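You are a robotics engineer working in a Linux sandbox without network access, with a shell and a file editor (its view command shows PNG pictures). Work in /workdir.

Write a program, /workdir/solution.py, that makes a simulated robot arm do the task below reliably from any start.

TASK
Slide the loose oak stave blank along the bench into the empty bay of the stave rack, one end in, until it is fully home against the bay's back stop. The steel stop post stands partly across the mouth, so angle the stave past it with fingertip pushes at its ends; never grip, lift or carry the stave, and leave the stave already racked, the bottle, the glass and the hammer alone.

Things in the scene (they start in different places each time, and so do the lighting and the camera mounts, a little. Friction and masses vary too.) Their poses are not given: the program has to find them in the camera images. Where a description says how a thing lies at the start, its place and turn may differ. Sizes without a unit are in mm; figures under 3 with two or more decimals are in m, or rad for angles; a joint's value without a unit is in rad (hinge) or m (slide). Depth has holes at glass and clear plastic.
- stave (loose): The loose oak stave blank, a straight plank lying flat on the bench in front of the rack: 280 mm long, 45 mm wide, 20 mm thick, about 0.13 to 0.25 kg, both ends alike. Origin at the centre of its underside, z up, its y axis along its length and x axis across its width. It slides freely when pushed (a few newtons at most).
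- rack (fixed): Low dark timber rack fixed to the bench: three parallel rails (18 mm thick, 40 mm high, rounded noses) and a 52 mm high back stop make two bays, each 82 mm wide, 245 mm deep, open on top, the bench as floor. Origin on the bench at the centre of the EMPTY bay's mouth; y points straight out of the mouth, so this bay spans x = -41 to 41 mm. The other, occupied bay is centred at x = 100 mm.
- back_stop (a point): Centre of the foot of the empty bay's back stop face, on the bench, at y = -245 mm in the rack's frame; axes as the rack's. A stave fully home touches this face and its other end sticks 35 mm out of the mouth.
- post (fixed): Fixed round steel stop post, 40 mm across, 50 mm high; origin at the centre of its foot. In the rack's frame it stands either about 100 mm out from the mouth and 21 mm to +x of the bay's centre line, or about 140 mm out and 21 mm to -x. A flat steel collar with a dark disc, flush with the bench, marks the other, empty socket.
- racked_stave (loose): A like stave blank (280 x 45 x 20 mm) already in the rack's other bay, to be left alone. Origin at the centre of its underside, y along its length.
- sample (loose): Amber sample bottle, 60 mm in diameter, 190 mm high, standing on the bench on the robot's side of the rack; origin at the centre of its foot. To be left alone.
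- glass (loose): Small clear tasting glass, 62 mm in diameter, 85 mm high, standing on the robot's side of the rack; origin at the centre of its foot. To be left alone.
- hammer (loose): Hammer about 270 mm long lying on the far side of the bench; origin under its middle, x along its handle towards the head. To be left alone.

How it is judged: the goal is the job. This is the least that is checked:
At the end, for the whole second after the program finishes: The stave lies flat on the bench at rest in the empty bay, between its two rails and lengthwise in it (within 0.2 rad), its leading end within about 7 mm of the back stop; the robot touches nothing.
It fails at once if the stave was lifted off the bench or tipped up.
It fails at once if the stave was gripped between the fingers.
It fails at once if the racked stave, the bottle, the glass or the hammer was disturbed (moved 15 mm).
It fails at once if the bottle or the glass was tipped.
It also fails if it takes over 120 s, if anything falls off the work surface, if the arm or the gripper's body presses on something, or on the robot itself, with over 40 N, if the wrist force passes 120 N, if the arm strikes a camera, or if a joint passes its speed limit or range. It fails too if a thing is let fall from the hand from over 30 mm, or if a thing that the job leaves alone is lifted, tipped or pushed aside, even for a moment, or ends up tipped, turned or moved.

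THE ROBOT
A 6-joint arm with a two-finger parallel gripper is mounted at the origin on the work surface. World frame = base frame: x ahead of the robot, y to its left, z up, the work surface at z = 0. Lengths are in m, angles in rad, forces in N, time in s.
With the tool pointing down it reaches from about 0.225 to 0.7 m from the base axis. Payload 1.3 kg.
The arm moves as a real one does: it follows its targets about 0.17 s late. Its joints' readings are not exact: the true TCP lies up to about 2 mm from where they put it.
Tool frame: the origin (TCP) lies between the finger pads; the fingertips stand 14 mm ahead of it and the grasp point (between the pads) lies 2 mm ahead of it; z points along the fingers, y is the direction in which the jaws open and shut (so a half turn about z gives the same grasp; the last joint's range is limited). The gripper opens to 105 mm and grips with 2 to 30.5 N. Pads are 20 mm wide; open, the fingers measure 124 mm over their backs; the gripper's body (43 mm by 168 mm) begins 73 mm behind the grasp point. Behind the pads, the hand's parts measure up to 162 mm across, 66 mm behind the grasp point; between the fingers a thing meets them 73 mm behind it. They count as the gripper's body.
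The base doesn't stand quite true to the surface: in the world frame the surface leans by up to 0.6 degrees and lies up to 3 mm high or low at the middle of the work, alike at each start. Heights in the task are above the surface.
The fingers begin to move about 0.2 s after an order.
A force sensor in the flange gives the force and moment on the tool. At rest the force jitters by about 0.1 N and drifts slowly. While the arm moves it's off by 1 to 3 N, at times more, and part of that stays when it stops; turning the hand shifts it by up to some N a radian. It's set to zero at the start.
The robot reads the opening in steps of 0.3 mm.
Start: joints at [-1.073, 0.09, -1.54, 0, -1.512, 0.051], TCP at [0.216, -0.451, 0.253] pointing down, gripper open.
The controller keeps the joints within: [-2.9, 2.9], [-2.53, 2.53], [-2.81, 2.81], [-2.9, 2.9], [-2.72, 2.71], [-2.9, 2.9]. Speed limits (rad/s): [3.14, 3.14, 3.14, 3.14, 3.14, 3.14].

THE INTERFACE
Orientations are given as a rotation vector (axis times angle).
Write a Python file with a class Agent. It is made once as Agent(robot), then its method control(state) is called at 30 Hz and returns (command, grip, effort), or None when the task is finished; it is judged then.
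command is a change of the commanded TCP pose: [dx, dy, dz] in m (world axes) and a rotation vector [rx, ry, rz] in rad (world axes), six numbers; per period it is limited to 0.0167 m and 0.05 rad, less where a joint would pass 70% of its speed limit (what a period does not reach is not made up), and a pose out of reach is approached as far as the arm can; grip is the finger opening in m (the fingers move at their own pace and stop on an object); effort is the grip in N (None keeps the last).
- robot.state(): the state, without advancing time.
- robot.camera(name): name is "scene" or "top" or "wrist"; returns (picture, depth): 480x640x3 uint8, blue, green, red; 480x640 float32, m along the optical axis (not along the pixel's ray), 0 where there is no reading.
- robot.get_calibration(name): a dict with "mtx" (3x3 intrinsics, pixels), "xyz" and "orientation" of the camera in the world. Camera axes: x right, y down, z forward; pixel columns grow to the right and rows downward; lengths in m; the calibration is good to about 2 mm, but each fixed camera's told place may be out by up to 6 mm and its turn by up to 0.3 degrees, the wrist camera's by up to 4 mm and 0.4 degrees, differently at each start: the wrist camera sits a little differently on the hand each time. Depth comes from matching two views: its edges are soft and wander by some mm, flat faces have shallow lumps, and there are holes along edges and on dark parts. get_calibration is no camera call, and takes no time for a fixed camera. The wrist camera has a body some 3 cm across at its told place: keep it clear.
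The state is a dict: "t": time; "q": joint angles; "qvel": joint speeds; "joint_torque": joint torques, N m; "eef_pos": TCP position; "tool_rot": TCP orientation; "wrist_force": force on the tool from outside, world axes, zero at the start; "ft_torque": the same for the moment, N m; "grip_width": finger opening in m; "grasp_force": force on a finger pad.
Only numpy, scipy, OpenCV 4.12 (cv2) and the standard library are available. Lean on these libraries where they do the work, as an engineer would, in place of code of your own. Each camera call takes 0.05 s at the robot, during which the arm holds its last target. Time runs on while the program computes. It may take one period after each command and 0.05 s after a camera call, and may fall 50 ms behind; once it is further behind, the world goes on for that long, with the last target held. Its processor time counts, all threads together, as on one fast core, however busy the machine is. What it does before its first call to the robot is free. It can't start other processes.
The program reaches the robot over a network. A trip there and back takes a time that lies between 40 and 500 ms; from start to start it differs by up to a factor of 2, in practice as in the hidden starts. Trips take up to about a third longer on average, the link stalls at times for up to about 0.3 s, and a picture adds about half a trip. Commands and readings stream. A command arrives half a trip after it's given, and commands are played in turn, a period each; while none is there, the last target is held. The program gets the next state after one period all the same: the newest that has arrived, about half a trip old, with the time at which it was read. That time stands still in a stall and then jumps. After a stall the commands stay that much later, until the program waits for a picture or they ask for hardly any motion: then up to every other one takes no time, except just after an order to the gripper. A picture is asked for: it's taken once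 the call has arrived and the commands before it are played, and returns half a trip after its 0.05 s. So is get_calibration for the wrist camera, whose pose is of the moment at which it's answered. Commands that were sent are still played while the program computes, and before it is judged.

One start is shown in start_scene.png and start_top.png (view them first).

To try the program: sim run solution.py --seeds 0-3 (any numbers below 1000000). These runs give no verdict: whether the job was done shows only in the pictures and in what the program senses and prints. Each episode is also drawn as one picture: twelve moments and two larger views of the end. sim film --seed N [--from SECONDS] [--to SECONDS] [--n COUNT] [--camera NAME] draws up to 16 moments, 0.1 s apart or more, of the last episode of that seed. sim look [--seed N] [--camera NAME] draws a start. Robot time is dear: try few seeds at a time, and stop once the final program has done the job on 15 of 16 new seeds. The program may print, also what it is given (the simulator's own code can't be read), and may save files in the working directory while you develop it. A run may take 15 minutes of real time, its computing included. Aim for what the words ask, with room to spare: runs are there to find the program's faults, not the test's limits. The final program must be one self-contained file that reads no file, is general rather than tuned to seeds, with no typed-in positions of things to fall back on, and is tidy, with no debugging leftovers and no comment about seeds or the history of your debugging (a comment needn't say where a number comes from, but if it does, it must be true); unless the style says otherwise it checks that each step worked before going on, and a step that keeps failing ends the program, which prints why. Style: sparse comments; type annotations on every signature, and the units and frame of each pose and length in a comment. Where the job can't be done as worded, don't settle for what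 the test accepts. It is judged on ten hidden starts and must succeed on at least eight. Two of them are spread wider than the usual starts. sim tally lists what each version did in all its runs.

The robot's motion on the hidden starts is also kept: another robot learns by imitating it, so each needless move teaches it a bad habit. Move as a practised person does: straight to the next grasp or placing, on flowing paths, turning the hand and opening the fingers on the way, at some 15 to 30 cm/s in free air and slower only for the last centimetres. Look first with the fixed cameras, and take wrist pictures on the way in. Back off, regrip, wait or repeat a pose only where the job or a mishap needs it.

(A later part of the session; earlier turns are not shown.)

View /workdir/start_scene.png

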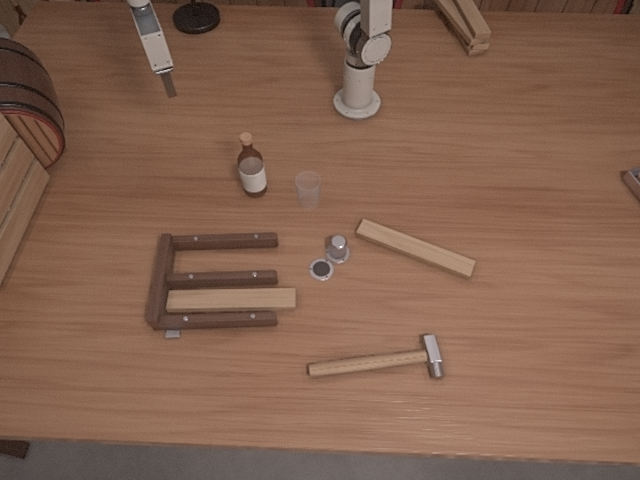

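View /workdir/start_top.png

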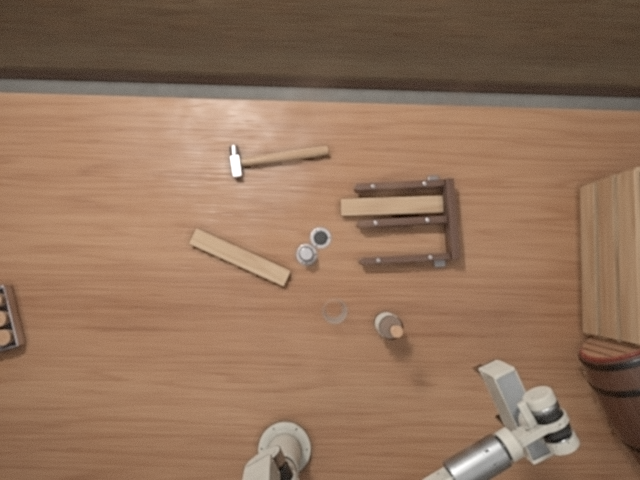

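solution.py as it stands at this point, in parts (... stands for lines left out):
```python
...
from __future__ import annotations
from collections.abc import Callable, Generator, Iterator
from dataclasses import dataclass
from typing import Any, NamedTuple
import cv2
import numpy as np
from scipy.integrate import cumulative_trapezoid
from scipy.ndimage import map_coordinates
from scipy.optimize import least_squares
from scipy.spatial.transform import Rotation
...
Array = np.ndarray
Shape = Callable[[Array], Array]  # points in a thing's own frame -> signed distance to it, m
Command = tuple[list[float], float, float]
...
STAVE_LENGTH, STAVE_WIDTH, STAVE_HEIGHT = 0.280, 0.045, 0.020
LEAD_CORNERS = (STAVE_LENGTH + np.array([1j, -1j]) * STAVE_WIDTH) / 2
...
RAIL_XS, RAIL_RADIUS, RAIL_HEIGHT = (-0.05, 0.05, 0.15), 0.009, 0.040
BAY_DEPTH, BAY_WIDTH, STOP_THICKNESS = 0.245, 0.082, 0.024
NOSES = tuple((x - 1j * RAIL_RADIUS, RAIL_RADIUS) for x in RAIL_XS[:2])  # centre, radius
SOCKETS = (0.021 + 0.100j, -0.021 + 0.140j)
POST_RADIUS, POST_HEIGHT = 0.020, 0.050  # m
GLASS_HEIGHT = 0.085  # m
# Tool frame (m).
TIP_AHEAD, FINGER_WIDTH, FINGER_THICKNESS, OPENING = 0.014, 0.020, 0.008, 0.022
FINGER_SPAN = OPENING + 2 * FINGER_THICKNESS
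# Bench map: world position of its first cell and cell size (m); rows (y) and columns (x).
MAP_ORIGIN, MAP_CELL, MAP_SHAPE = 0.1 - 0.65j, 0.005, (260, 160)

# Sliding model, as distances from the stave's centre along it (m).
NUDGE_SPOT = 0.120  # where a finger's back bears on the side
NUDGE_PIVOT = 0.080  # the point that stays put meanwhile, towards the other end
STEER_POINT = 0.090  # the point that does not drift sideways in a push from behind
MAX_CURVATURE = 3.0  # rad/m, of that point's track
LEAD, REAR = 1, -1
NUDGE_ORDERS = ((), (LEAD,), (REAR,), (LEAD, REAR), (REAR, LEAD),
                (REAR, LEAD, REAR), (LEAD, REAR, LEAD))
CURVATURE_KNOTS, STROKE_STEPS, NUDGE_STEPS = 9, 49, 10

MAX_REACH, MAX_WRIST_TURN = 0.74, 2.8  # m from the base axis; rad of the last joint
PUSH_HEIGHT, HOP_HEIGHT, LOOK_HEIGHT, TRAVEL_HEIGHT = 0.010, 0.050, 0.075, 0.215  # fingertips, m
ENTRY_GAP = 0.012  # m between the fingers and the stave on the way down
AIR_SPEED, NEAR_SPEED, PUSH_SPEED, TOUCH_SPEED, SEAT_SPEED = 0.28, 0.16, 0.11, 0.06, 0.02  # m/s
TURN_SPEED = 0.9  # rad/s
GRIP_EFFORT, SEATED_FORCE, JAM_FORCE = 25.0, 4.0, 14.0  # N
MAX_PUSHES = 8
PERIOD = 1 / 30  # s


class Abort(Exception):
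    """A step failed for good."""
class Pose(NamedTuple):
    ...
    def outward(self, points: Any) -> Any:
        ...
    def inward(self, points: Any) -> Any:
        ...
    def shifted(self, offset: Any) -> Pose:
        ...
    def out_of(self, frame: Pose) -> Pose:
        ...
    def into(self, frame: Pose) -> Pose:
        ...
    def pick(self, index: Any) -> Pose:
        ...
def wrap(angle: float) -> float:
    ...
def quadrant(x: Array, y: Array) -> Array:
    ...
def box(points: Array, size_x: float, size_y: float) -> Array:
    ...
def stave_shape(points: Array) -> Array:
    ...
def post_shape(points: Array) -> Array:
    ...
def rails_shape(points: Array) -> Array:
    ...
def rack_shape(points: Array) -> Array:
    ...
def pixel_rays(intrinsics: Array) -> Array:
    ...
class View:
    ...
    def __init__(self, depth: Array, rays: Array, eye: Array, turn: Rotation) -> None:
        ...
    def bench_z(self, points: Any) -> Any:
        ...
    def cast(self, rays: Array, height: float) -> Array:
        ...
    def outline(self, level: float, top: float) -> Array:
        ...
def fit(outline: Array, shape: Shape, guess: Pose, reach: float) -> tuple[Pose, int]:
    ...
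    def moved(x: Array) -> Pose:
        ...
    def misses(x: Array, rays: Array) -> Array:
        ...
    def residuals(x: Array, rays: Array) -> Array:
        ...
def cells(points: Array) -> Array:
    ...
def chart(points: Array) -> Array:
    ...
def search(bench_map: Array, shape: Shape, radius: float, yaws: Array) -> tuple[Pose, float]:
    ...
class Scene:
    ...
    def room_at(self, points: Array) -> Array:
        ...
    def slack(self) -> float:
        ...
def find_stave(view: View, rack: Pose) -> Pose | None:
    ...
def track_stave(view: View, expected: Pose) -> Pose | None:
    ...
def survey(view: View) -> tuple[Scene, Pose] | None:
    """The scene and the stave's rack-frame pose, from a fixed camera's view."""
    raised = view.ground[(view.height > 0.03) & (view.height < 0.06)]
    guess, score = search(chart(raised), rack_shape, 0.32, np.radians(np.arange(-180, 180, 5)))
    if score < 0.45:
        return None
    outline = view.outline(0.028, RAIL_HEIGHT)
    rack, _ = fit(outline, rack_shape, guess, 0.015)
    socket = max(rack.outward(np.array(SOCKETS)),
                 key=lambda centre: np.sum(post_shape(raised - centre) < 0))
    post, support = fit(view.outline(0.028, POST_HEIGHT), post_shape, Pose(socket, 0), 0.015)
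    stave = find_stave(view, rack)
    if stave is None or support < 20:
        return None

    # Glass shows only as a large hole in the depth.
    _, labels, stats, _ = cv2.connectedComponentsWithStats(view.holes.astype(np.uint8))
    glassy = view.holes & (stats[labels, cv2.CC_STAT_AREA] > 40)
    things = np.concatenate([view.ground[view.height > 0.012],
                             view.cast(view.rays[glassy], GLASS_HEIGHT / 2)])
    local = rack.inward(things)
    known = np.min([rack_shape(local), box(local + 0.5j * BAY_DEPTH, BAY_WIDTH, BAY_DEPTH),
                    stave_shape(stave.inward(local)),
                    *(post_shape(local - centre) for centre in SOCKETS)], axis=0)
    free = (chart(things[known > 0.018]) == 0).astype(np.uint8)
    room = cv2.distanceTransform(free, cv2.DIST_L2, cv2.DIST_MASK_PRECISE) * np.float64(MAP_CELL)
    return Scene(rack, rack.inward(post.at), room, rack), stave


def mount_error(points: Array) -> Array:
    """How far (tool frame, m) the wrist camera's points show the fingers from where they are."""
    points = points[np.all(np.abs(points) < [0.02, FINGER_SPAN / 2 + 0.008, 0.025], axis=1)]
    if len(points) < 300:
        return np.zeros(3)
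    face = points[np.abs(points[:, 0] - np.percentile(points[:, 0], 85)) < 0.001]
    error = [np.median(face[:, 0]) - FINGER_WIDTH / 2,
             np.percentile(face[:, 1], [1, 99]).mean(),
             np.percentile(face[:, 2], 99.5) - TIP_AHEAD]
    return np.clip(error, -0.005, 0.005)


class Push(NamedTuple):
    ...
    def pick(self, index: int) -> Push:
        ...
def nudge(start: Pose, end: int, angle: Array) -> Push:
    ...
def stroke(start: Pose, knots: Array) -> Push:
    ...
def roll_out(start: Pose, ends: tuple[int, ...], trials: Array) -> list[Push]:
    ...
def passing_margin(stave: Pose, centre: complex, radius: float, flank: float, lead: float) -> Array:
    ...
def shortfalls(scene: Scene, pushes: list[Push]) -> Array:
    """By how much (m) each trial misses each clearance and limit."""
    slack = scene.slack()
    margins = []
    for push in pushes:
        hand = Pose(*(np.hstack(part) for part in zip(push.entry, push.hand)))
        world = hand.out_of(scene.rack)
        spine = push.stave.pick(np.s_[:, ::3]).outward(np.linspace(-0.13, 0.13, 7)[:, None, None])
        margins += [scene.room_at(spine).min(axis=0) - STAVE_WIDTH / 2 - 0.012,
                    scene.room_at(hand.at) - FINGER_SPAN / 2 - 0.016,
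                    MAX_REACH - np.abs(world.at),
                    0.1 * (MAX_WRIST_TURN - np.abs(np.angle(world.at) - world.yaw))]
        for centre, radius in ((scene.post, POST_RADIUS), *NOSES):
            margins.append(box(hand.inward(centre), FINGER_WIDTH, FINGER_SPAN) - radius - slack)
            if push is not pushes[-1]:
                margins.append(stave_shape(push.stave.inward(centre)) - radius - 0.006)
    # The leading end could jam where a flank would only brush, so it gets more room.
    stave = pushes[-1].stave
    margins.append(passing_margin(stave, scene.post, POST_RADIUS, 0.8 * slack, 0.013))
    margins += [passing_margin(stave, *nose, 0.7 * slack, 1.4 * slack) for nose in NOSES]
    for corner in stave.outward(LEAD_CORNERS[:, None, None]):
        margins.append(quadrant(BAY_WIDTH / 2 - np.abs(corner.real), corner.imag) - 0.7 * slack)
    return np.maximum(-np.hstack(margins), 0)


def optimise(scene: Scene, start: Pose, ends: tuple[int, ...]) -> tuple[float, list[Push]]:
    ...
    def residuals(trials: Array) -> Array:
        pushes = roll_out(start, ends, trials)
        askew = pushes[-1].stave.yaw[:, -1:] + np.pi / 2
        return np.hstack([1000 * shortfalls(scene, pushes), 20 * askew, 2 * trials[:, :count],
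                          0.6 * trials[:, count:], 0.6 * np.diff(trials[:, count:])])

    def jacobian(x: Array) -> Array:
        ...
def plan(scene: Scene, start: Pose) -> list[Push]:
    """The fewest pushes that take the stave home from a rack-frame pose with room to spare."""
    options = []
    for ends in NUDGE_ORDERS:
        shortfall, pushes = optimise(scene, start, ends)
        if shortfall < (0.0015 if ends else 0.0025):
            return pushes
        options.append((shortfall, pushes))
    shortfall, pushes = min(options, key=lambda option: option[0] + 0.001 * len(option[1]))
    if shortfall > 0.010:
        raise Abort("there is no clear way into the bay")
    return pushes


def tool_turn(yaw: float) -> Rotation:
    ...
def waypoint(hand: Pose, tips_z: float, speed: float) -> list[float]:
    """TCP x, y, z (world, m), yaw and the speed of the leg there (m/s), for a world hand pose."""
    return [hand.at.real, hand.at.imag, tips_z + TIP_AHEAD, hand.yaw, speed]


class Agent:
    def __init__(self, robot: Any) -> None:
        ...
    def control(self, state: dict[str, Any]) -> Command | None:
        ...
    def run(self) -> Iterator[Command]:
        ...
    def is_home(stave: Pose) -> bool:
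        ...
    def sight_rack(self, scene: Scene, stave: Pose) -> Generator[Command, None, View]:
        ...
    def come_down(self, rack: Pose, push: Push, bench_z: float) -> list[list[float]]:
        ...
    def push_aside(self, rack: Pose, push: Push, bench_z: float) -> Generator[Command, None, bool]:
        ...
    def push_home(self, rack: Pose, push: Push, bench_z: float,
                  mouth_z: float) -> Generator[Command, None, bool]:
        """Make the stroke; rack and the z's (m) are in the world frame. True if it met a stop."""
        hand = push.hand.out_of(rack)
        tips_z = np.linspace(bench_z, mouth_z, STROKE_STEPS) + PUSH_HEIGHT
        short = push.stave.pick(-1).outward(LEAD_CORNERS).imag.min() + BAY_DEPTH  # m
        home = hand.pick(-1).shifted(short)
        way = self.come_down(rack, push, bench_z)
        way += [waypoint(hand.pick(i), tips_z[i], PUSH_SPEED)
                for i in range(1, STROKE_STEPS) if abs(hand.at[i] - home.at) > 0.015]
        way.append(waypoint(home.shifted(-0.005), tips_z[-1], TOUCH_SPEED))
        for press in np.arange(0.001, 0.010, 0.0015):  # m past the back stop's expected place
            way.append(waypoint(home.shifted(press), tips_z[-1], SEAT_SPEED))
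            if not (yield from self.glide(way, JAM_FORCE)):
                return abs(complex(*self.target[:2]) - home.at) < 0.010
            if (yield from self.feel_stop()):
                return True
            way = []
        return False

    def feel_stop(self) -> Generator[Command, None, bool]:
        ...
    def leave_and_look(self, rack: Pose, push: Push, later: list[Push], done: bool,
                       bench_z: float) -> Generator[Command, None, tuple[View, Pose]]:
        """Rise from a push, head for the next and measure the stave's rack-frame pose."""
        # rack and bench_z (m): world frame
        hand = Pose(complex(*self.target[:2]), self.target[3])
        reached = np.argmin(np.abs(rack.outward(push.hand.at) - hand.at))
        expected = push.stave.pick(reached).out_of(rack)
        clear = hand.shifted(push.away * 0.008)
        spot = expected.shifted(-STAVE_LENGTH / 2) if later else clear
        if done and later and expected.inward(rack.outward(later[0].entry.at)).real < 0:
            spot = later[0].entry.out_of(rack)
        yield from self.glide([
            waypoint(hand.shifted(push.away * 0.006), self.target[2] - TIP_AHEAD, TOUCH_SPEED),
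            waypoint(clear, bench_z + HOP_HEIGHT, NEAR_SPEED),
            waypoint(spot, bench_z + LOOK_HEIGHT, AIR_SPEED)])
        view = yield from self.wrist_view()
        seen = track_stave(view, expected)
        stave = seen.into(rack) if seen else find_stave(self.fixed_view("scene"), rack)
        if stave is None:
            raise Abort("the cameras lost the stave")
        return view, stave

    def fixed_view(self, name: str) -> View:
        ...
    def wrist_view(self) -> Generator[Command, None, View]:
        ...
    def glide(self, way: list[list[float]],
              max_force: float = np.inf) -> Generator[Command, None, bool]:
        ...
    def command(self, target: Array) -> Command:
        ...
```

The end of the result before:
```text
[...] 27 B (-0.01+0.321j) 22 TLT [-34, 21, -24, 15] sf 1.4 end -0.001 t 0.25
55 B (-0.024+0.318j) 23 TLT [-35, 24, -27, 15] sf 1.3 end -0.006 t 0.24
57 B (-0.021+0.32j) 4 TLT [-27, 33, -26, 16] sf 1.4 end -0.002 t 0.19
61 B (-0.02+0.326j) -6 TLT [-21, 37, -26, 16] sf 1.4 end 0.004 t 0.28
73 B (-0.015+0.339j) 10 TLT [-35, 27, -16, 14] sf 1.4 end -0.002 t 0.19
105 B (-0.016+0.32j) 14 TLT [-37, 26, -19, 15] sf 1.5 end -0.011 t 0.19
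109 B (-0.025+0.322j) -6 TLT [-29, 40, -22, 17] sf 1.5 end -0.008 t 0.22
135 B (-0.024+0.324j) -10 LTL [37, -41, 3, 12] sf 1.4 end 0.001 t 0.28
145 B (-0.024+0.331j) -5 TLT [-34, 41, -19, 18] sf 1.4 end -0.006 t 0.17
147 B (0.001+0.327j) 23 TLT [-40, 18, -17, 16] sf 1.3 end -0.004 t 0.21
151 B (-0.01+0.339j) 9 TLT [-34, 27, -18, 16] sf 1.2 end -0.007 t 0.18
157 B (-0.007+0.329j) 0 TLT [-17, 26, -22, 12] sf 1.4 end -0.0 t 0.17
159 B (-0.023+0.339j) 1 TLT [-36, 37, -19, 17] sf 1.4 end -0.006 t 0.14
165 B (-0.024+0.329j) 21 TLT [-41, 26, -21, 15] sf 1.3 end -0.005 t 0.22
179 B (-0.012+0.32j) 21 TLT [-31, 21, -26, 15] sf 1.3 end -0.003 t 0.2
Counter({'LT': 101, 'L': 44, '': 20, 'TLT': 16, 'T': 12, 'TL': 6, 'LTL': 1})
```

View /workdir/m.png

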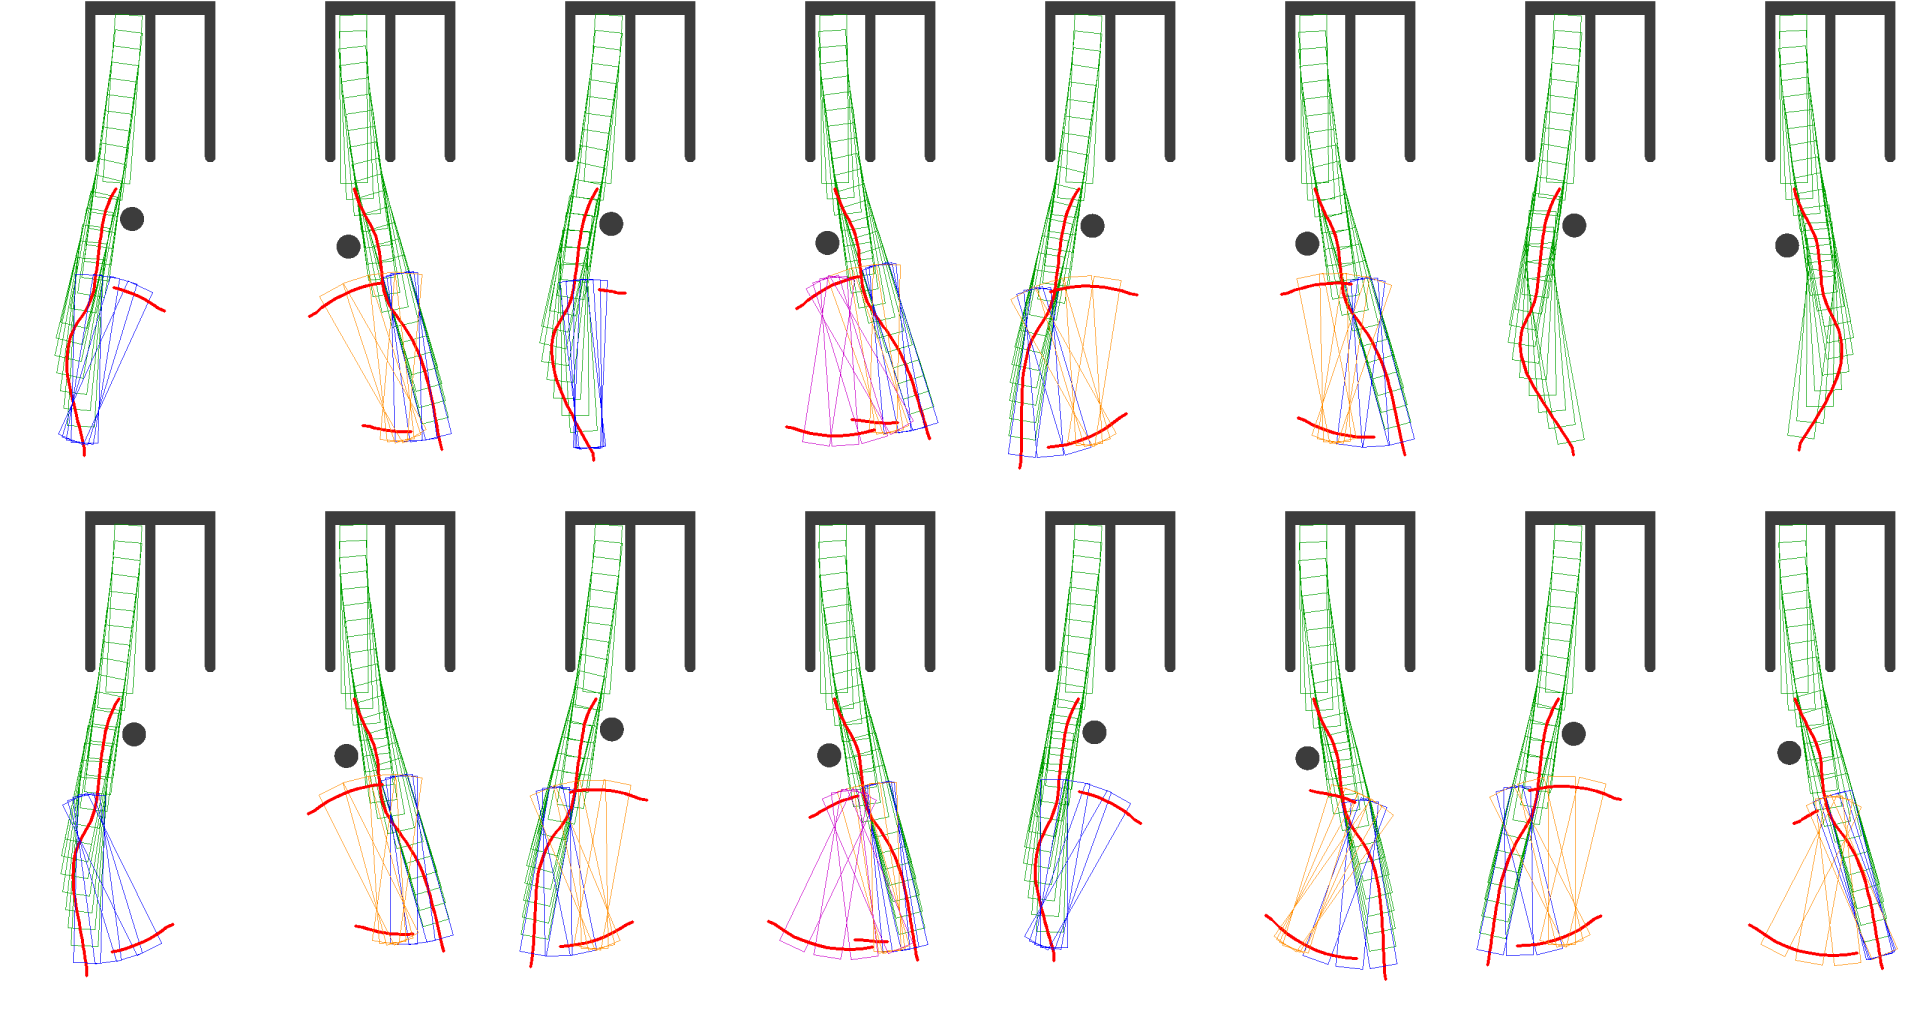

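```bash
cd /workdir; sed -i 's/    slack = scene.slack()/    slack = min(scene.slack(), 0.007)/; s/(0.0015 if ends else 0.0025)/(0.002 if ends else 0.0028)/; s/2 \* trials\[:, :count\]/5 * trials[:, :count]/' solution.py
OMP_NUM_THREADS=1 python3 mc.py 1.6 200 | tail -n +25;  OMP_NUM_THREADS=1 python3 mc.py 1 200
cat > dbg_tail.py <<'E'

import pickle, time
_A=Agent; _plan=plan; _me=mount_error
def fmt(p): return f"({p.at.real*1000:.1f},{p.at.imag*1000:.1f},{np.degrees(p.yaw)+90:.1f})"
def plan(sc,st):
    P=_plan(sc,st); k=''.join('L' if p.stave.pick(0).inward(p.entry.at).real>0 else 'T' for p in P[:-1])
    print('plan from',fmt(st),k or '-',[fmt(p.stave.pick(-1)) for p in P]); return P
ME=[]
def mount_error(p):
    e=_me(p); ME.append((e*1000).round(1).tolist()); return e
class Rob:
    def __init__(s,r): s.r=r; s.pics=[]
    def state(s): return s.r.state()
    def get_calibration(s,n):
        c=s.r.get_calibration(n); s.pics.append(('cal',n,c)); return c
    def camera(s,n):
        p=s.r.camera(n); s.pics.append((n,p,s.r.state())); return p
class Agent(_A):
    def __init__(s,r): super().__init__(Rob(r)); s.log=[]; s.info={}
    def sight_rack(s,sc,st):
        p0=sc.post; v=yield from super().sight_rack(sc,st); s.info['rack']=tuple(sc.rack); s.info['post']=sc.post
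        print('rack',np.round(sc.rack.at,3),round(sc.rack.yaw,3),'shift',np.round((sc.rack.at-sc.rack_on_map.at)*1000,1),'post',np.round(p0*1000,1),np.round(sc.post*1000,1),'z',round(v.bench_z(sc.rack.at)*1000,1)); return v
    def leave_and_look(s,rack,push,later,done,z):
        h=Pose(complex(*s.target[:2]),s.target[3]).into(rack)
        v,st=yield from super().leave_and_look(rack,push,later,done,z)
        print('t',s.state['t'],'done',done,'seen',fmt(st),'z',round(v.bench_z(complex(*s.target[:2]))*1000,1),'used',round(z*1000,1))
        if not later: print(' in hand',np.round(h.inward(st.outward(-.14))*1000,1),round(st.yaw-h.yaw,3),'gap',round((st.outward(LEAD_CORNERS).imag.min()+BAY_DEPTH)*1000,1))
        return v,st
    def control(s,st):
        c=super().control(st); s.log.append((st,s.target))
        if c is None:
            f=f'/workdir/data/r_{time.time_ns()}.pkl'; print('mount',ME,'q6max',round(max(l[0]['q'][5] for l in s.log),2),f[-12:]); pickle.dump((s.log,s.robot.pics,s.info),open(f,'wb'))
        return c
E
cat solution.py dbg_tail.py > dbg.py; sim run dbg.py --seeds 3,12
```

```text
44 A (-0.031+0.323j) -48 T [62, -11] sf 4.9 end 0.065 t 0.21
94 A (-0.027+0.34j) -46 T [55, -5] sf 8.3 end 0.067 t 0.21
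155 B (-0.005+0.334j) -46 TL [20, 34, -9] sf 4.4 end -0.034 t 0.32
Counter({'L': 112, 'T': 38, 'LT': 33, '': 13, 'TL': 3})
0 A (-0.024+0.335j) 25 L [-23, 3] sf 0.9 end 0.075 t 0.07
1 B (0.022+0.335j) -30 L [25, 3] sf 0.4 end -0.032 t 0.09
2 A (-0.016+0.336j) 2 L [-9, 11] sf 1.2 end 0.068 t 0.07
3 B (-0.019+0.331j) 9 LT [18, -27, -2] sf 0.3 end -0.04 t 0.16
4 A (0.024+0.332j) 9 L [-21, 15] sf 1.8 end 0.055 t 0.06
5 B (0.011+0.328j) -11 L [14, -5] sf 0.5 end -0.039 t 0.04
6 A (-0.007+0.329j) -11  [14] sf 1.1 end 0.054 t 0.03
7 B (0.02+0.32j) 7  [-9] sf 0.4 end -0.034 t 0.03
8 A (-0.013+0.337j) -26 T [27, 3] sf 0.9 end 0.056 t 0.09
9 B (0.015+0.32j) -27 L [23, 2] sf 0.2 end -0.037 t 0.06
10 A (0.004+0.322j) 10 L [-18, 12] sf 1.9 end 0.076 t 0.05
11 B (-0.02+0.33j) 25 LT [7, -25, -9] sf 0.5 end -0.031 t 0.14
12 A (-0.004+0.33j) 30 L [-29, 3] sf 1.2 end 0.06 t 0.05
13 B (-0+0.328j) 17 T [-8, -11] sf 0.4 end -0.029 t 0.1
14 A (0.022+0.317j) 14 L [-23, 13] sf 1.7 end 0.057 t 0.05
15 B (0.018+0.34j) 27 T [-31, 2] sf 0.6 end -0.031 t 0.08
16 A (0.016+0.326j) -16  [19] sf 1.5 end 0.055 t 0.02
17 B (0.002+0.326j) 26 T [-22, -6] sf 0.5 end -0.032 t 0.08
18 A (-0.024+0.333j) -29 T [34, -2] sf 1.0 end 0.059 t 0.07
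19 B (-0.022+0.336j) -26 L [32, -7] sf 0.4 end -0.031 t 0.04
20 A (0.003+0.321j) -15  [18] sf 1.7 end 0.051 t 0.02
21 B (-0.011+0.329j) 3 L [9, -14] sf 0.5 end -0.033 t 0.04
22 A (-0.004+0.335j) 8 L [-15, 11] sf 1.1 end 0.068 t 0.04
23 B (0.005+0.336j) -21 L [22, -3] sf 0.2 end -0.033 t 0.04
106 A (0.013+0.317j) -15  [19] sf 2.7 end 0.067 t 0.03
171 B (0.003+0.327j) 7  [-8] sf 2.5 end -0.024 t 0.02
Counter({'L': 122, 'LT': 31, 'T': 25, '': 22})
seed 3: ran (18.39 s, 0.58 s of it while the program computed)
  peaks (forces smoothed over 0.04 s; joint_speed as a share of its limit): {'wrist_N': 7.31, 'joint_speed': 0.28}
  printed:
    rack (0.421-0.124j) 0.018 shift (-0.4+4.3j) post (19+100j) (19.4+99.2j) z -5.1
    plan from (0.3,330.4,13.7) L ['(-27.7,328.7,-6.5)', '(5.5,-105.2,3.9)']
    t 8.125 done True seen (-27.3,329.2,-6.4) z -10.1 used -5.7
    plan from (-27.3,329.2,-6.4) - ['(5.9,-105.2,3.6)']
    t 16.3667 done True seen (6.1,-104.7,3.8) z -4.6 used -5.1
     in hand (8.3-0.1j) 0.003 gap -0.9
    The stave is home.
    mount [[0.5, 1.2, -3.9], [0.6, 1.3, -4.3], [0.6, 1.3, -4.0]] q6max 2.45 66425643.pkl
seed 12: ran (16.89 s, 0.57 s of it while the program computed)
  peaks (forces smoothed over 0.04 s; joint_speed as a share of its limit): {'wrist_N': 5.38, 'joint_speed': 0.32}
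  printed:
    rack (0.48-0.158j) -0.085 shift (0.1-0.9j) post (-24.1+143.7j) (-23.6+142.9j) z -5.8
    plan from (0.3,320.8,-4.9) L ['(16.0,321.0,6.4)', '(-9.2,-105.0,-1.7)']
    t 7.3833 done True seen (13.7,317.7,8.1) z -9.6 used -6.7
    plan from (13.7,317.7,8.1) - ['(-9.2,-105.0,-1.7)']
    t 15.0917 done True seen (-12.7,-106.8,-2.2) z -5.7 used -5.8
     in hand (10-2.4j) -0.008 gap -2.6
    The stave is home.
    mount [[1.3, 0.8, -4.2], [1.3, 0.9, -4.6], [1.4, 0.8, -4.7]] q6max 2.14 76075221.pkl
seed 3 drawn, picture: /workdir/pics/film_9_3.png
seed 12 drawn, picture: /workdir/pics/film_9_12.png
2 run
```

View /workdir/pics/film_9_3.png

View /workdir/pics/film_9_12.png

```bash
cd /workdir; cat > t4.py <<'E'
from solution import *
import pickle,glob
for f in sorted(glob.glob('data/r_*')):
    log,pics,info=pickle.load(open(f,'rb'));rack=Pose(*info['rack'])
    ys=np.array([rack.inward(complex(*l[1][:2])).imag for l in log]);i0=200+np.argmin(ys[200:])
    for l in log[i0-20:i0+45:3]:
        print(round(l[0]['t'],2),round(rack.inward(complex(*l[1][:2])).imag*1000,1),round(rack.inward(complex(*l[0]['eef_pos'][:2])).imag*1000,1),'z',round(l[1][2]*1000,1),round(l[0]['eef_pos'][2]*1000,1),l[0]['wrist_force'].round(1))
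    print()
# hand landmarks per start
def marks(dep,c,st,half):
    T=Rotation.from_rotvec(st['tool_rot']);he=T.inv().apply(c['xyz']-st['eef_pos']);hr=T.inv()*Rotation.from_rotvec(c['orientation'])
    P=(hr.apply((pixel_rays(c['mtx'])*dep[...,None])[dep>0])+he)*1000
    f=P[(abs(P[:,0])<20)&(abs(P[:,2])<25)&(abs(abs(P[:,1])-half-4)<12)];x=np.percentile(f[:,0],85);ff=f[abs(f[:,0]-x)<1];x=np.median(ff[:,0])
    b=P[(abs(P[:,0]-x-11.5)<1.5)&(P[:,2]<-60)&(abs(P[:,1])<40)]
    g=P[(P[:,2]<60)&(P[:,2]>-25)]-he;g=g*((x-he[0])/g[:,:1])+he
    return np.round([x,np.percentile(ff[:,2],99.5),np.percentile(g[:,2],99.5),np.percentile(b[:,2],99.5),np.median(b[:,0])-x],1)
for f in sorted(glob.glob('data/g_*')):
    d=pickle.load(open(f,'rb'));print(marks(d['wrist'][1],d['wrist'][2],d['state'],52.5))
for f in sorted(glob.glob('data/r_*')):
    log,pics,info=pickle.load(open(f,'rb'))
    print(marks([p for p in pics if p[0]=='wrist'][0][1][1],pics[0][2],log[0][0],11))
E
python3 t4.py
```

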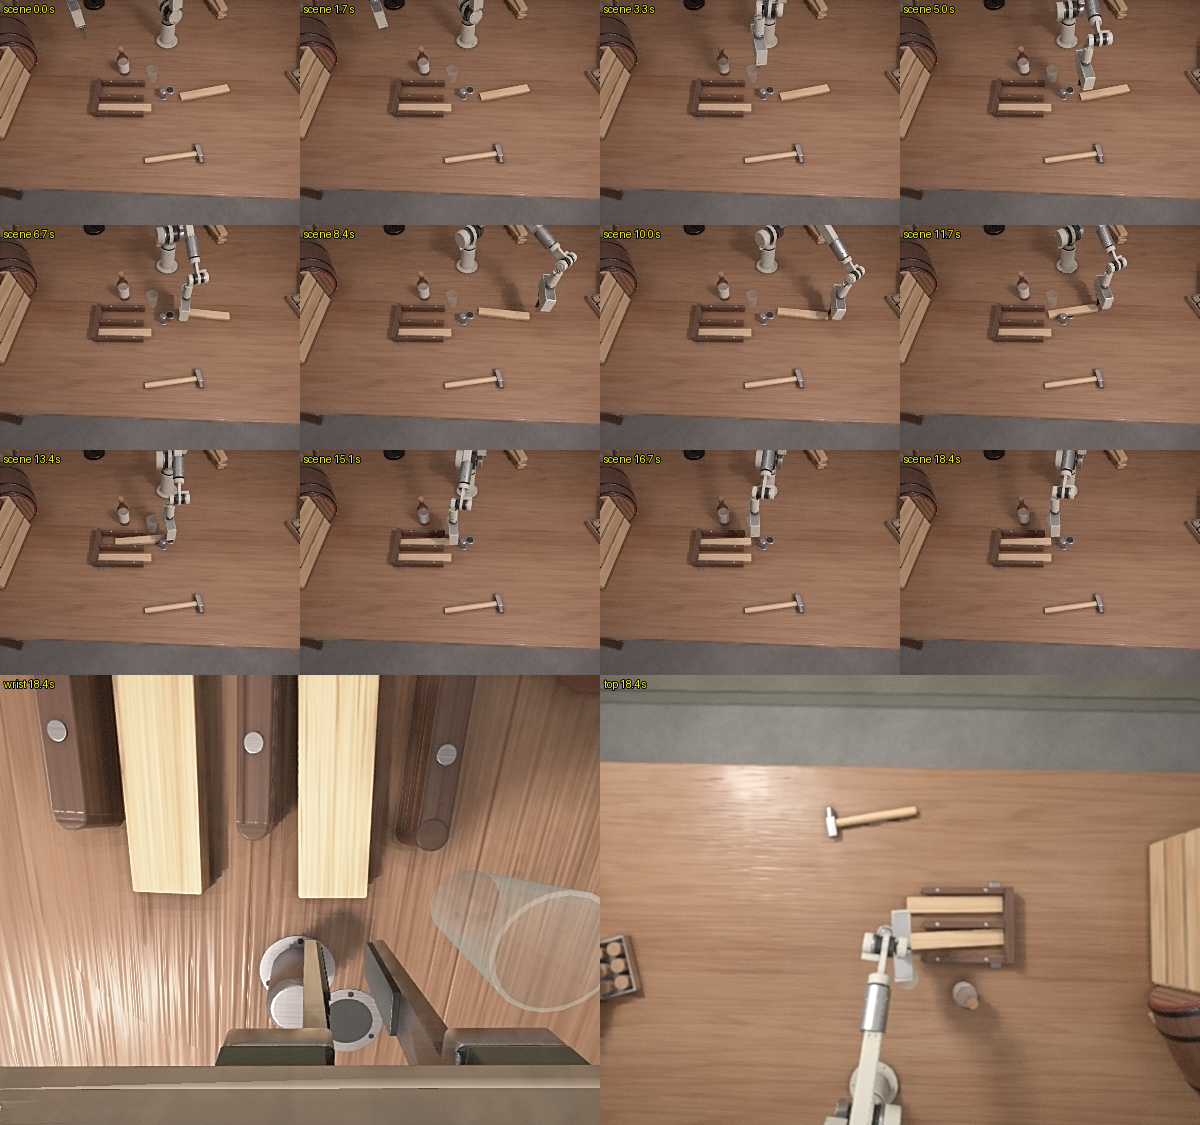

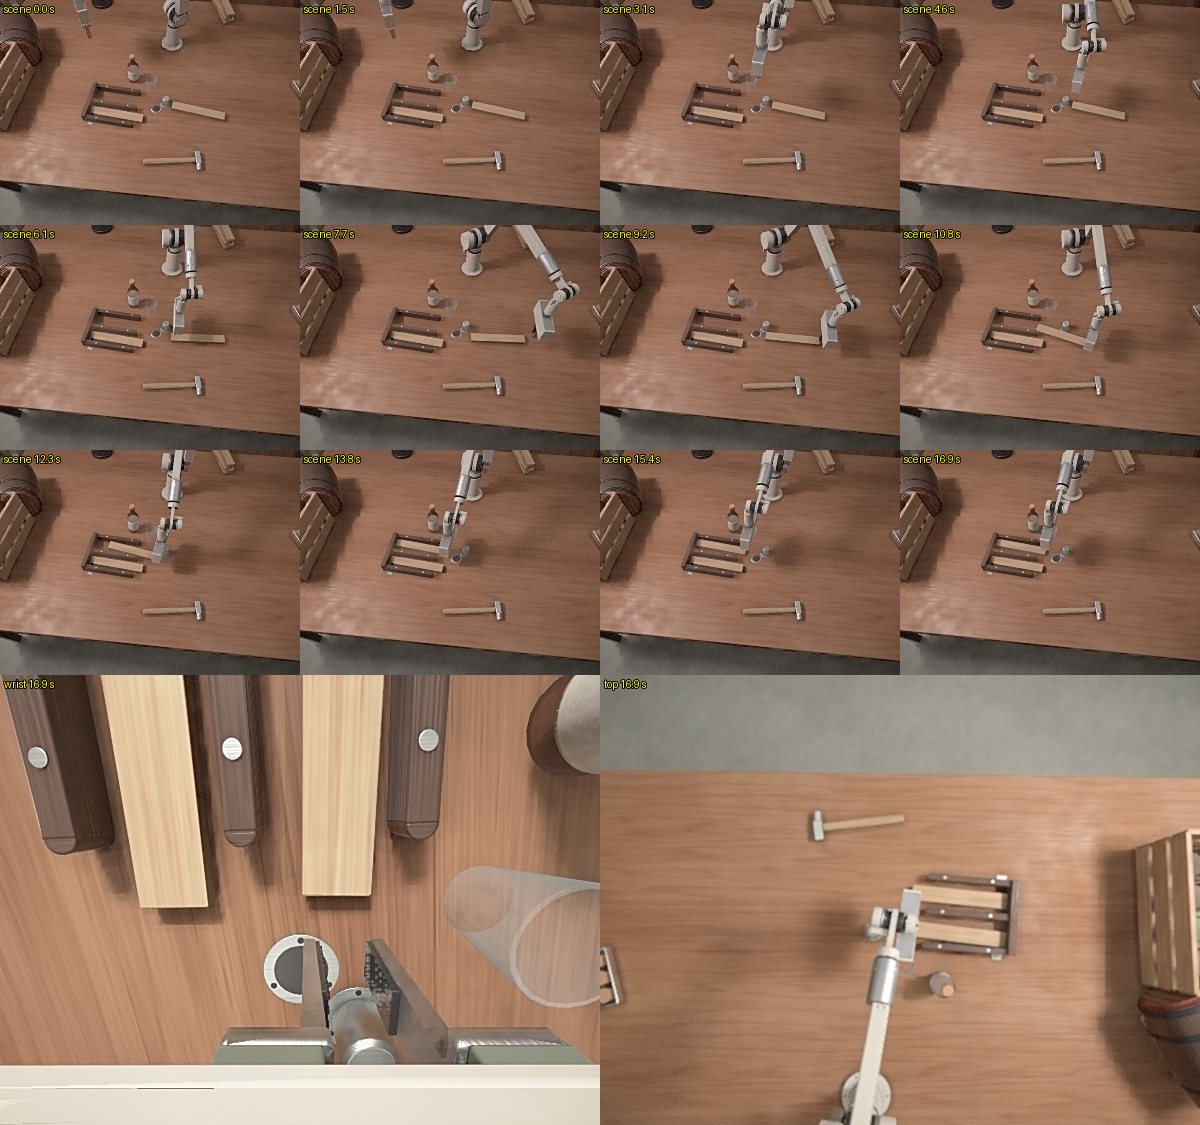

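```text
13.22 44.5 46.8 z 18.2 19.5 [-0.5  1.5 -0.4]
13.35 44.5 45.0 z 18.2 19.5 [-0.3  1.8 -0.3]
13.42 44.5 44.5 z 18.2 19.5 [-0.3  1.8 -0.4]
13.55 44.5 44.2 z 18.2 19.5 [-0.5  1.7 -0.1]
13.64 44.1 44.1 z 18.2 19.5 [-0.3  1.6 -0. ]
13.73 43.4 44.1 z 18.2 19.5 [-0.4  1.8 -0.5]
13.83 43.1 44.1 z 18.2 19.5 [-0.4  1.8 -0. ]
13.93 43.0 44.0 z 18.2 19.5 [-0.2  1.9  0.2]
14.05 43.0 43.5 z 18.2 19.5 [-0.2  2.9  0.4]
14.15 43.1 43.5 z 18.2 19.5 [-0.1  4.6  0.4]
14.22 43.9 43.5 z 18.3 19.5 [-0.   5.1  0.7]
14.34 46.6 43.5 z 20.7 19.5 [-0.1  6.2  1.1]
14.44 49.2 43.4 z 29.9 19.5 [-0.   6.5  1. ]
14.54 50.3 43.4 z 45.4 19.5 [0.  6.4 1.2]
14.63 50.9 43.5 z 63.9 19.6 [0.1 5.  0.7]
14.75 51.0 44.3 z 78.3 21.9 [-0.2  0.8 -0.8]
14.84 51.0 46.3 z 83.0 30.4 [-0.4  0.7 -0.3]
14.93 51.0 47.9 z 83.2 44.5 [-0.4  0.6 -0.6]
15.02 51.0 48.7 z 83.2 59.0 [-0.2 -0.2 -1.1]

14.42 44.8 47.3 z 18.9 20.1 [ 0.   0.1 -0.4]
14.54 44.8 45.3 z 18.9 20.2 [-0.2  0.3 -0.8]
14.62 44.8 44.7 z 18.9 20.2 [-0.2  0.2 -0.7]
14.74 44.8 44.5 z 18.9 20.2 [-0.5  1.4 -0.7]
14.82 44.4 44.5 z 18.9 20.2 [-0.7  1.3 -0.6]
14.88 43.7 44.5 z 18.9 20.2 [-0.8  1.4 -0.6]
14.93 43.4 44.5 z 18.9 20.2 [-0.6  1.3 -0.4]
14.93 43.3 44.5 z 18.9 20.2 [-0.6  1.3 -0.4]
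15.22 43.3 44.4 z 18.9 20.2 [-0.7  2.3 -0.3]
15.35 43.3 44.4 z 18.9 20.2 [-0.6  2.7 -0.4]
15.45 43.5 44.4 z 18.9 20.2 [-0.8  3.6 -0.1]
15.54 45.0 44.3 z 19.2 20.2 [-0.7  5.3  0.4]
15.64 47.9 44.3 z 23.6 20.2 [-0.8  6.9  0.9]
15.74 50.0 44.3 z 35.2 20.2 [-0.8  7.2  0.8]
15.84 50.8 44.3 z 52.1 20.2 [-0.9  7.1  1. ]
15.94 51.2 44.3 z 70.3 20.2 [-0.9  7.1  0.8]
16.05 51.3 44.4 z 81.6 20.2 [ 0.1  2.5 -1.1]
16.14 51.3 44.9 z 83.9 21.6 [-0.1 -0.7 -0.8]
16.24 51.3 47.0 z 83.9 29.5 [ 0.4 -0.6 -0.7]
16.33 51.3 48.4 z 83.9 43.1 [ 0.5 -0.7 -1. ]

[   8.8   10.7 1196.9  -78.6   11.7]
[  7.2  12.5 535.2 -77.4  11.6]
[ 11.1  14.5 657.1 -74.9  11.7]
[ 10.5  10.9 724.  -79.6  11.7]
[  13.2   12.9 1111.4  -76.6   11.4]
[ 10.    9.5 717.7 -80.5  11.8]
[ 11.3   9.8 472.7 -75.7  11.6]
[ 10.5  10.1 772.7 -73.2  11.7]
```

```bash
cd /workdir; python3 - <<'E'
s=open('solution.py').read()
def rep(a,b):
    global s
    assert s.count(a)==1,a
    s=s.replace(a,b)
rep("np.percentile(face[:, 2], 99.5) - TIP_AHEAD]","np.percentile(face[:, 2], 99.5) - (TIP_AHEAD - TIP_ROUNDING)]")
rep("FINGER_SPAN = OPENING","TIP_ROUNDING = 0.003  # in the depth picture a finger's flat edge ends this short of its tip\nFINGER_SPAN = OPENING")
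rep("= 0.010, 0.050, 0.075, 0.215","= 0.009, 0.050, 0.075, 0.215")
rep("np.arange(0.001, 0.010, 0.0015)","(0.0035, 0.006, 0.0085)")
rep("25.0, 4.0, 14.0","25.0, 4.5, 15.0")
rep("hand.shifted(push.away * 0.008)","hand.shifted(push.away * ENTRY_GAP)")
rep("waypoint(hand.shifted(push.away * 0.006), self.target[2] - TIP_AHEAD, TOUCH_SPEED)","waypoint(clear, self.target[2] - TIP_AHEAD, TOUCH_SPEED)")
rep("0.28, 0.16, 0.11, 0.06, 0.02","0.28, 0.16, 0.11, 0.05, 0.02")
rep("np.arange(-180, 180, 5)","np.arange(-90, 270, 5)")
rep("    return [hand.at.real, hand.at.imag, tips_z + TIP_AHEAD, hand.yaw, speed]","""    bearing = np.angle(hand.at)
    yaw = np.clip(hand.yaw, bearing - MAX_WRIST_TURN, bearing + MAX_WRIST_TURN)
    return [hand.at.real, hand.at.imag, tips_z + TIP_AHEAD, yaw, speed]""")
rep("""        world = hand.out_of(scene.rack)
""","""        world = hand.out_of(scene.rack)
        # A nudge still works with the hand somewhat askew; the stroke does not.
        wrist_range = MAX_WRIST_TURN + (-0.03 if push is pushes[-1] else 0.3)
""")
rep("0.1 * (MAX_WRIST_TURN - np.abs","0.1 * (wrist_range - np.abs")
rep("0.74, 2.8 ","0.74, 2.82 ")
open('solution.py','w').write(s)
E
for s in $(seq 20 59); do sim look --seed $s --camera top; done | cut -d' ' -f2 > looks.txt
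python3 -c "
import cv2,numpy as np
im=[cv2.putText(cv2.imread(f.strip())[110:400,100:490].copy(),str(20+i),(5,20),0,.7,(255,255,255),2) for i,f in enumerate(open('looks.txt'))]
cv2.imwrite('m.png',np.vstack([np.hstack(im[i:i+5]) for i in range(0,20,5)]));cv2.imwrite('m2.png',np.vstack([np.hstack(im[i:i+5]) for i in range(20,40,5)]))"
```

View /workdir/m.png

View /workdir/m2.png

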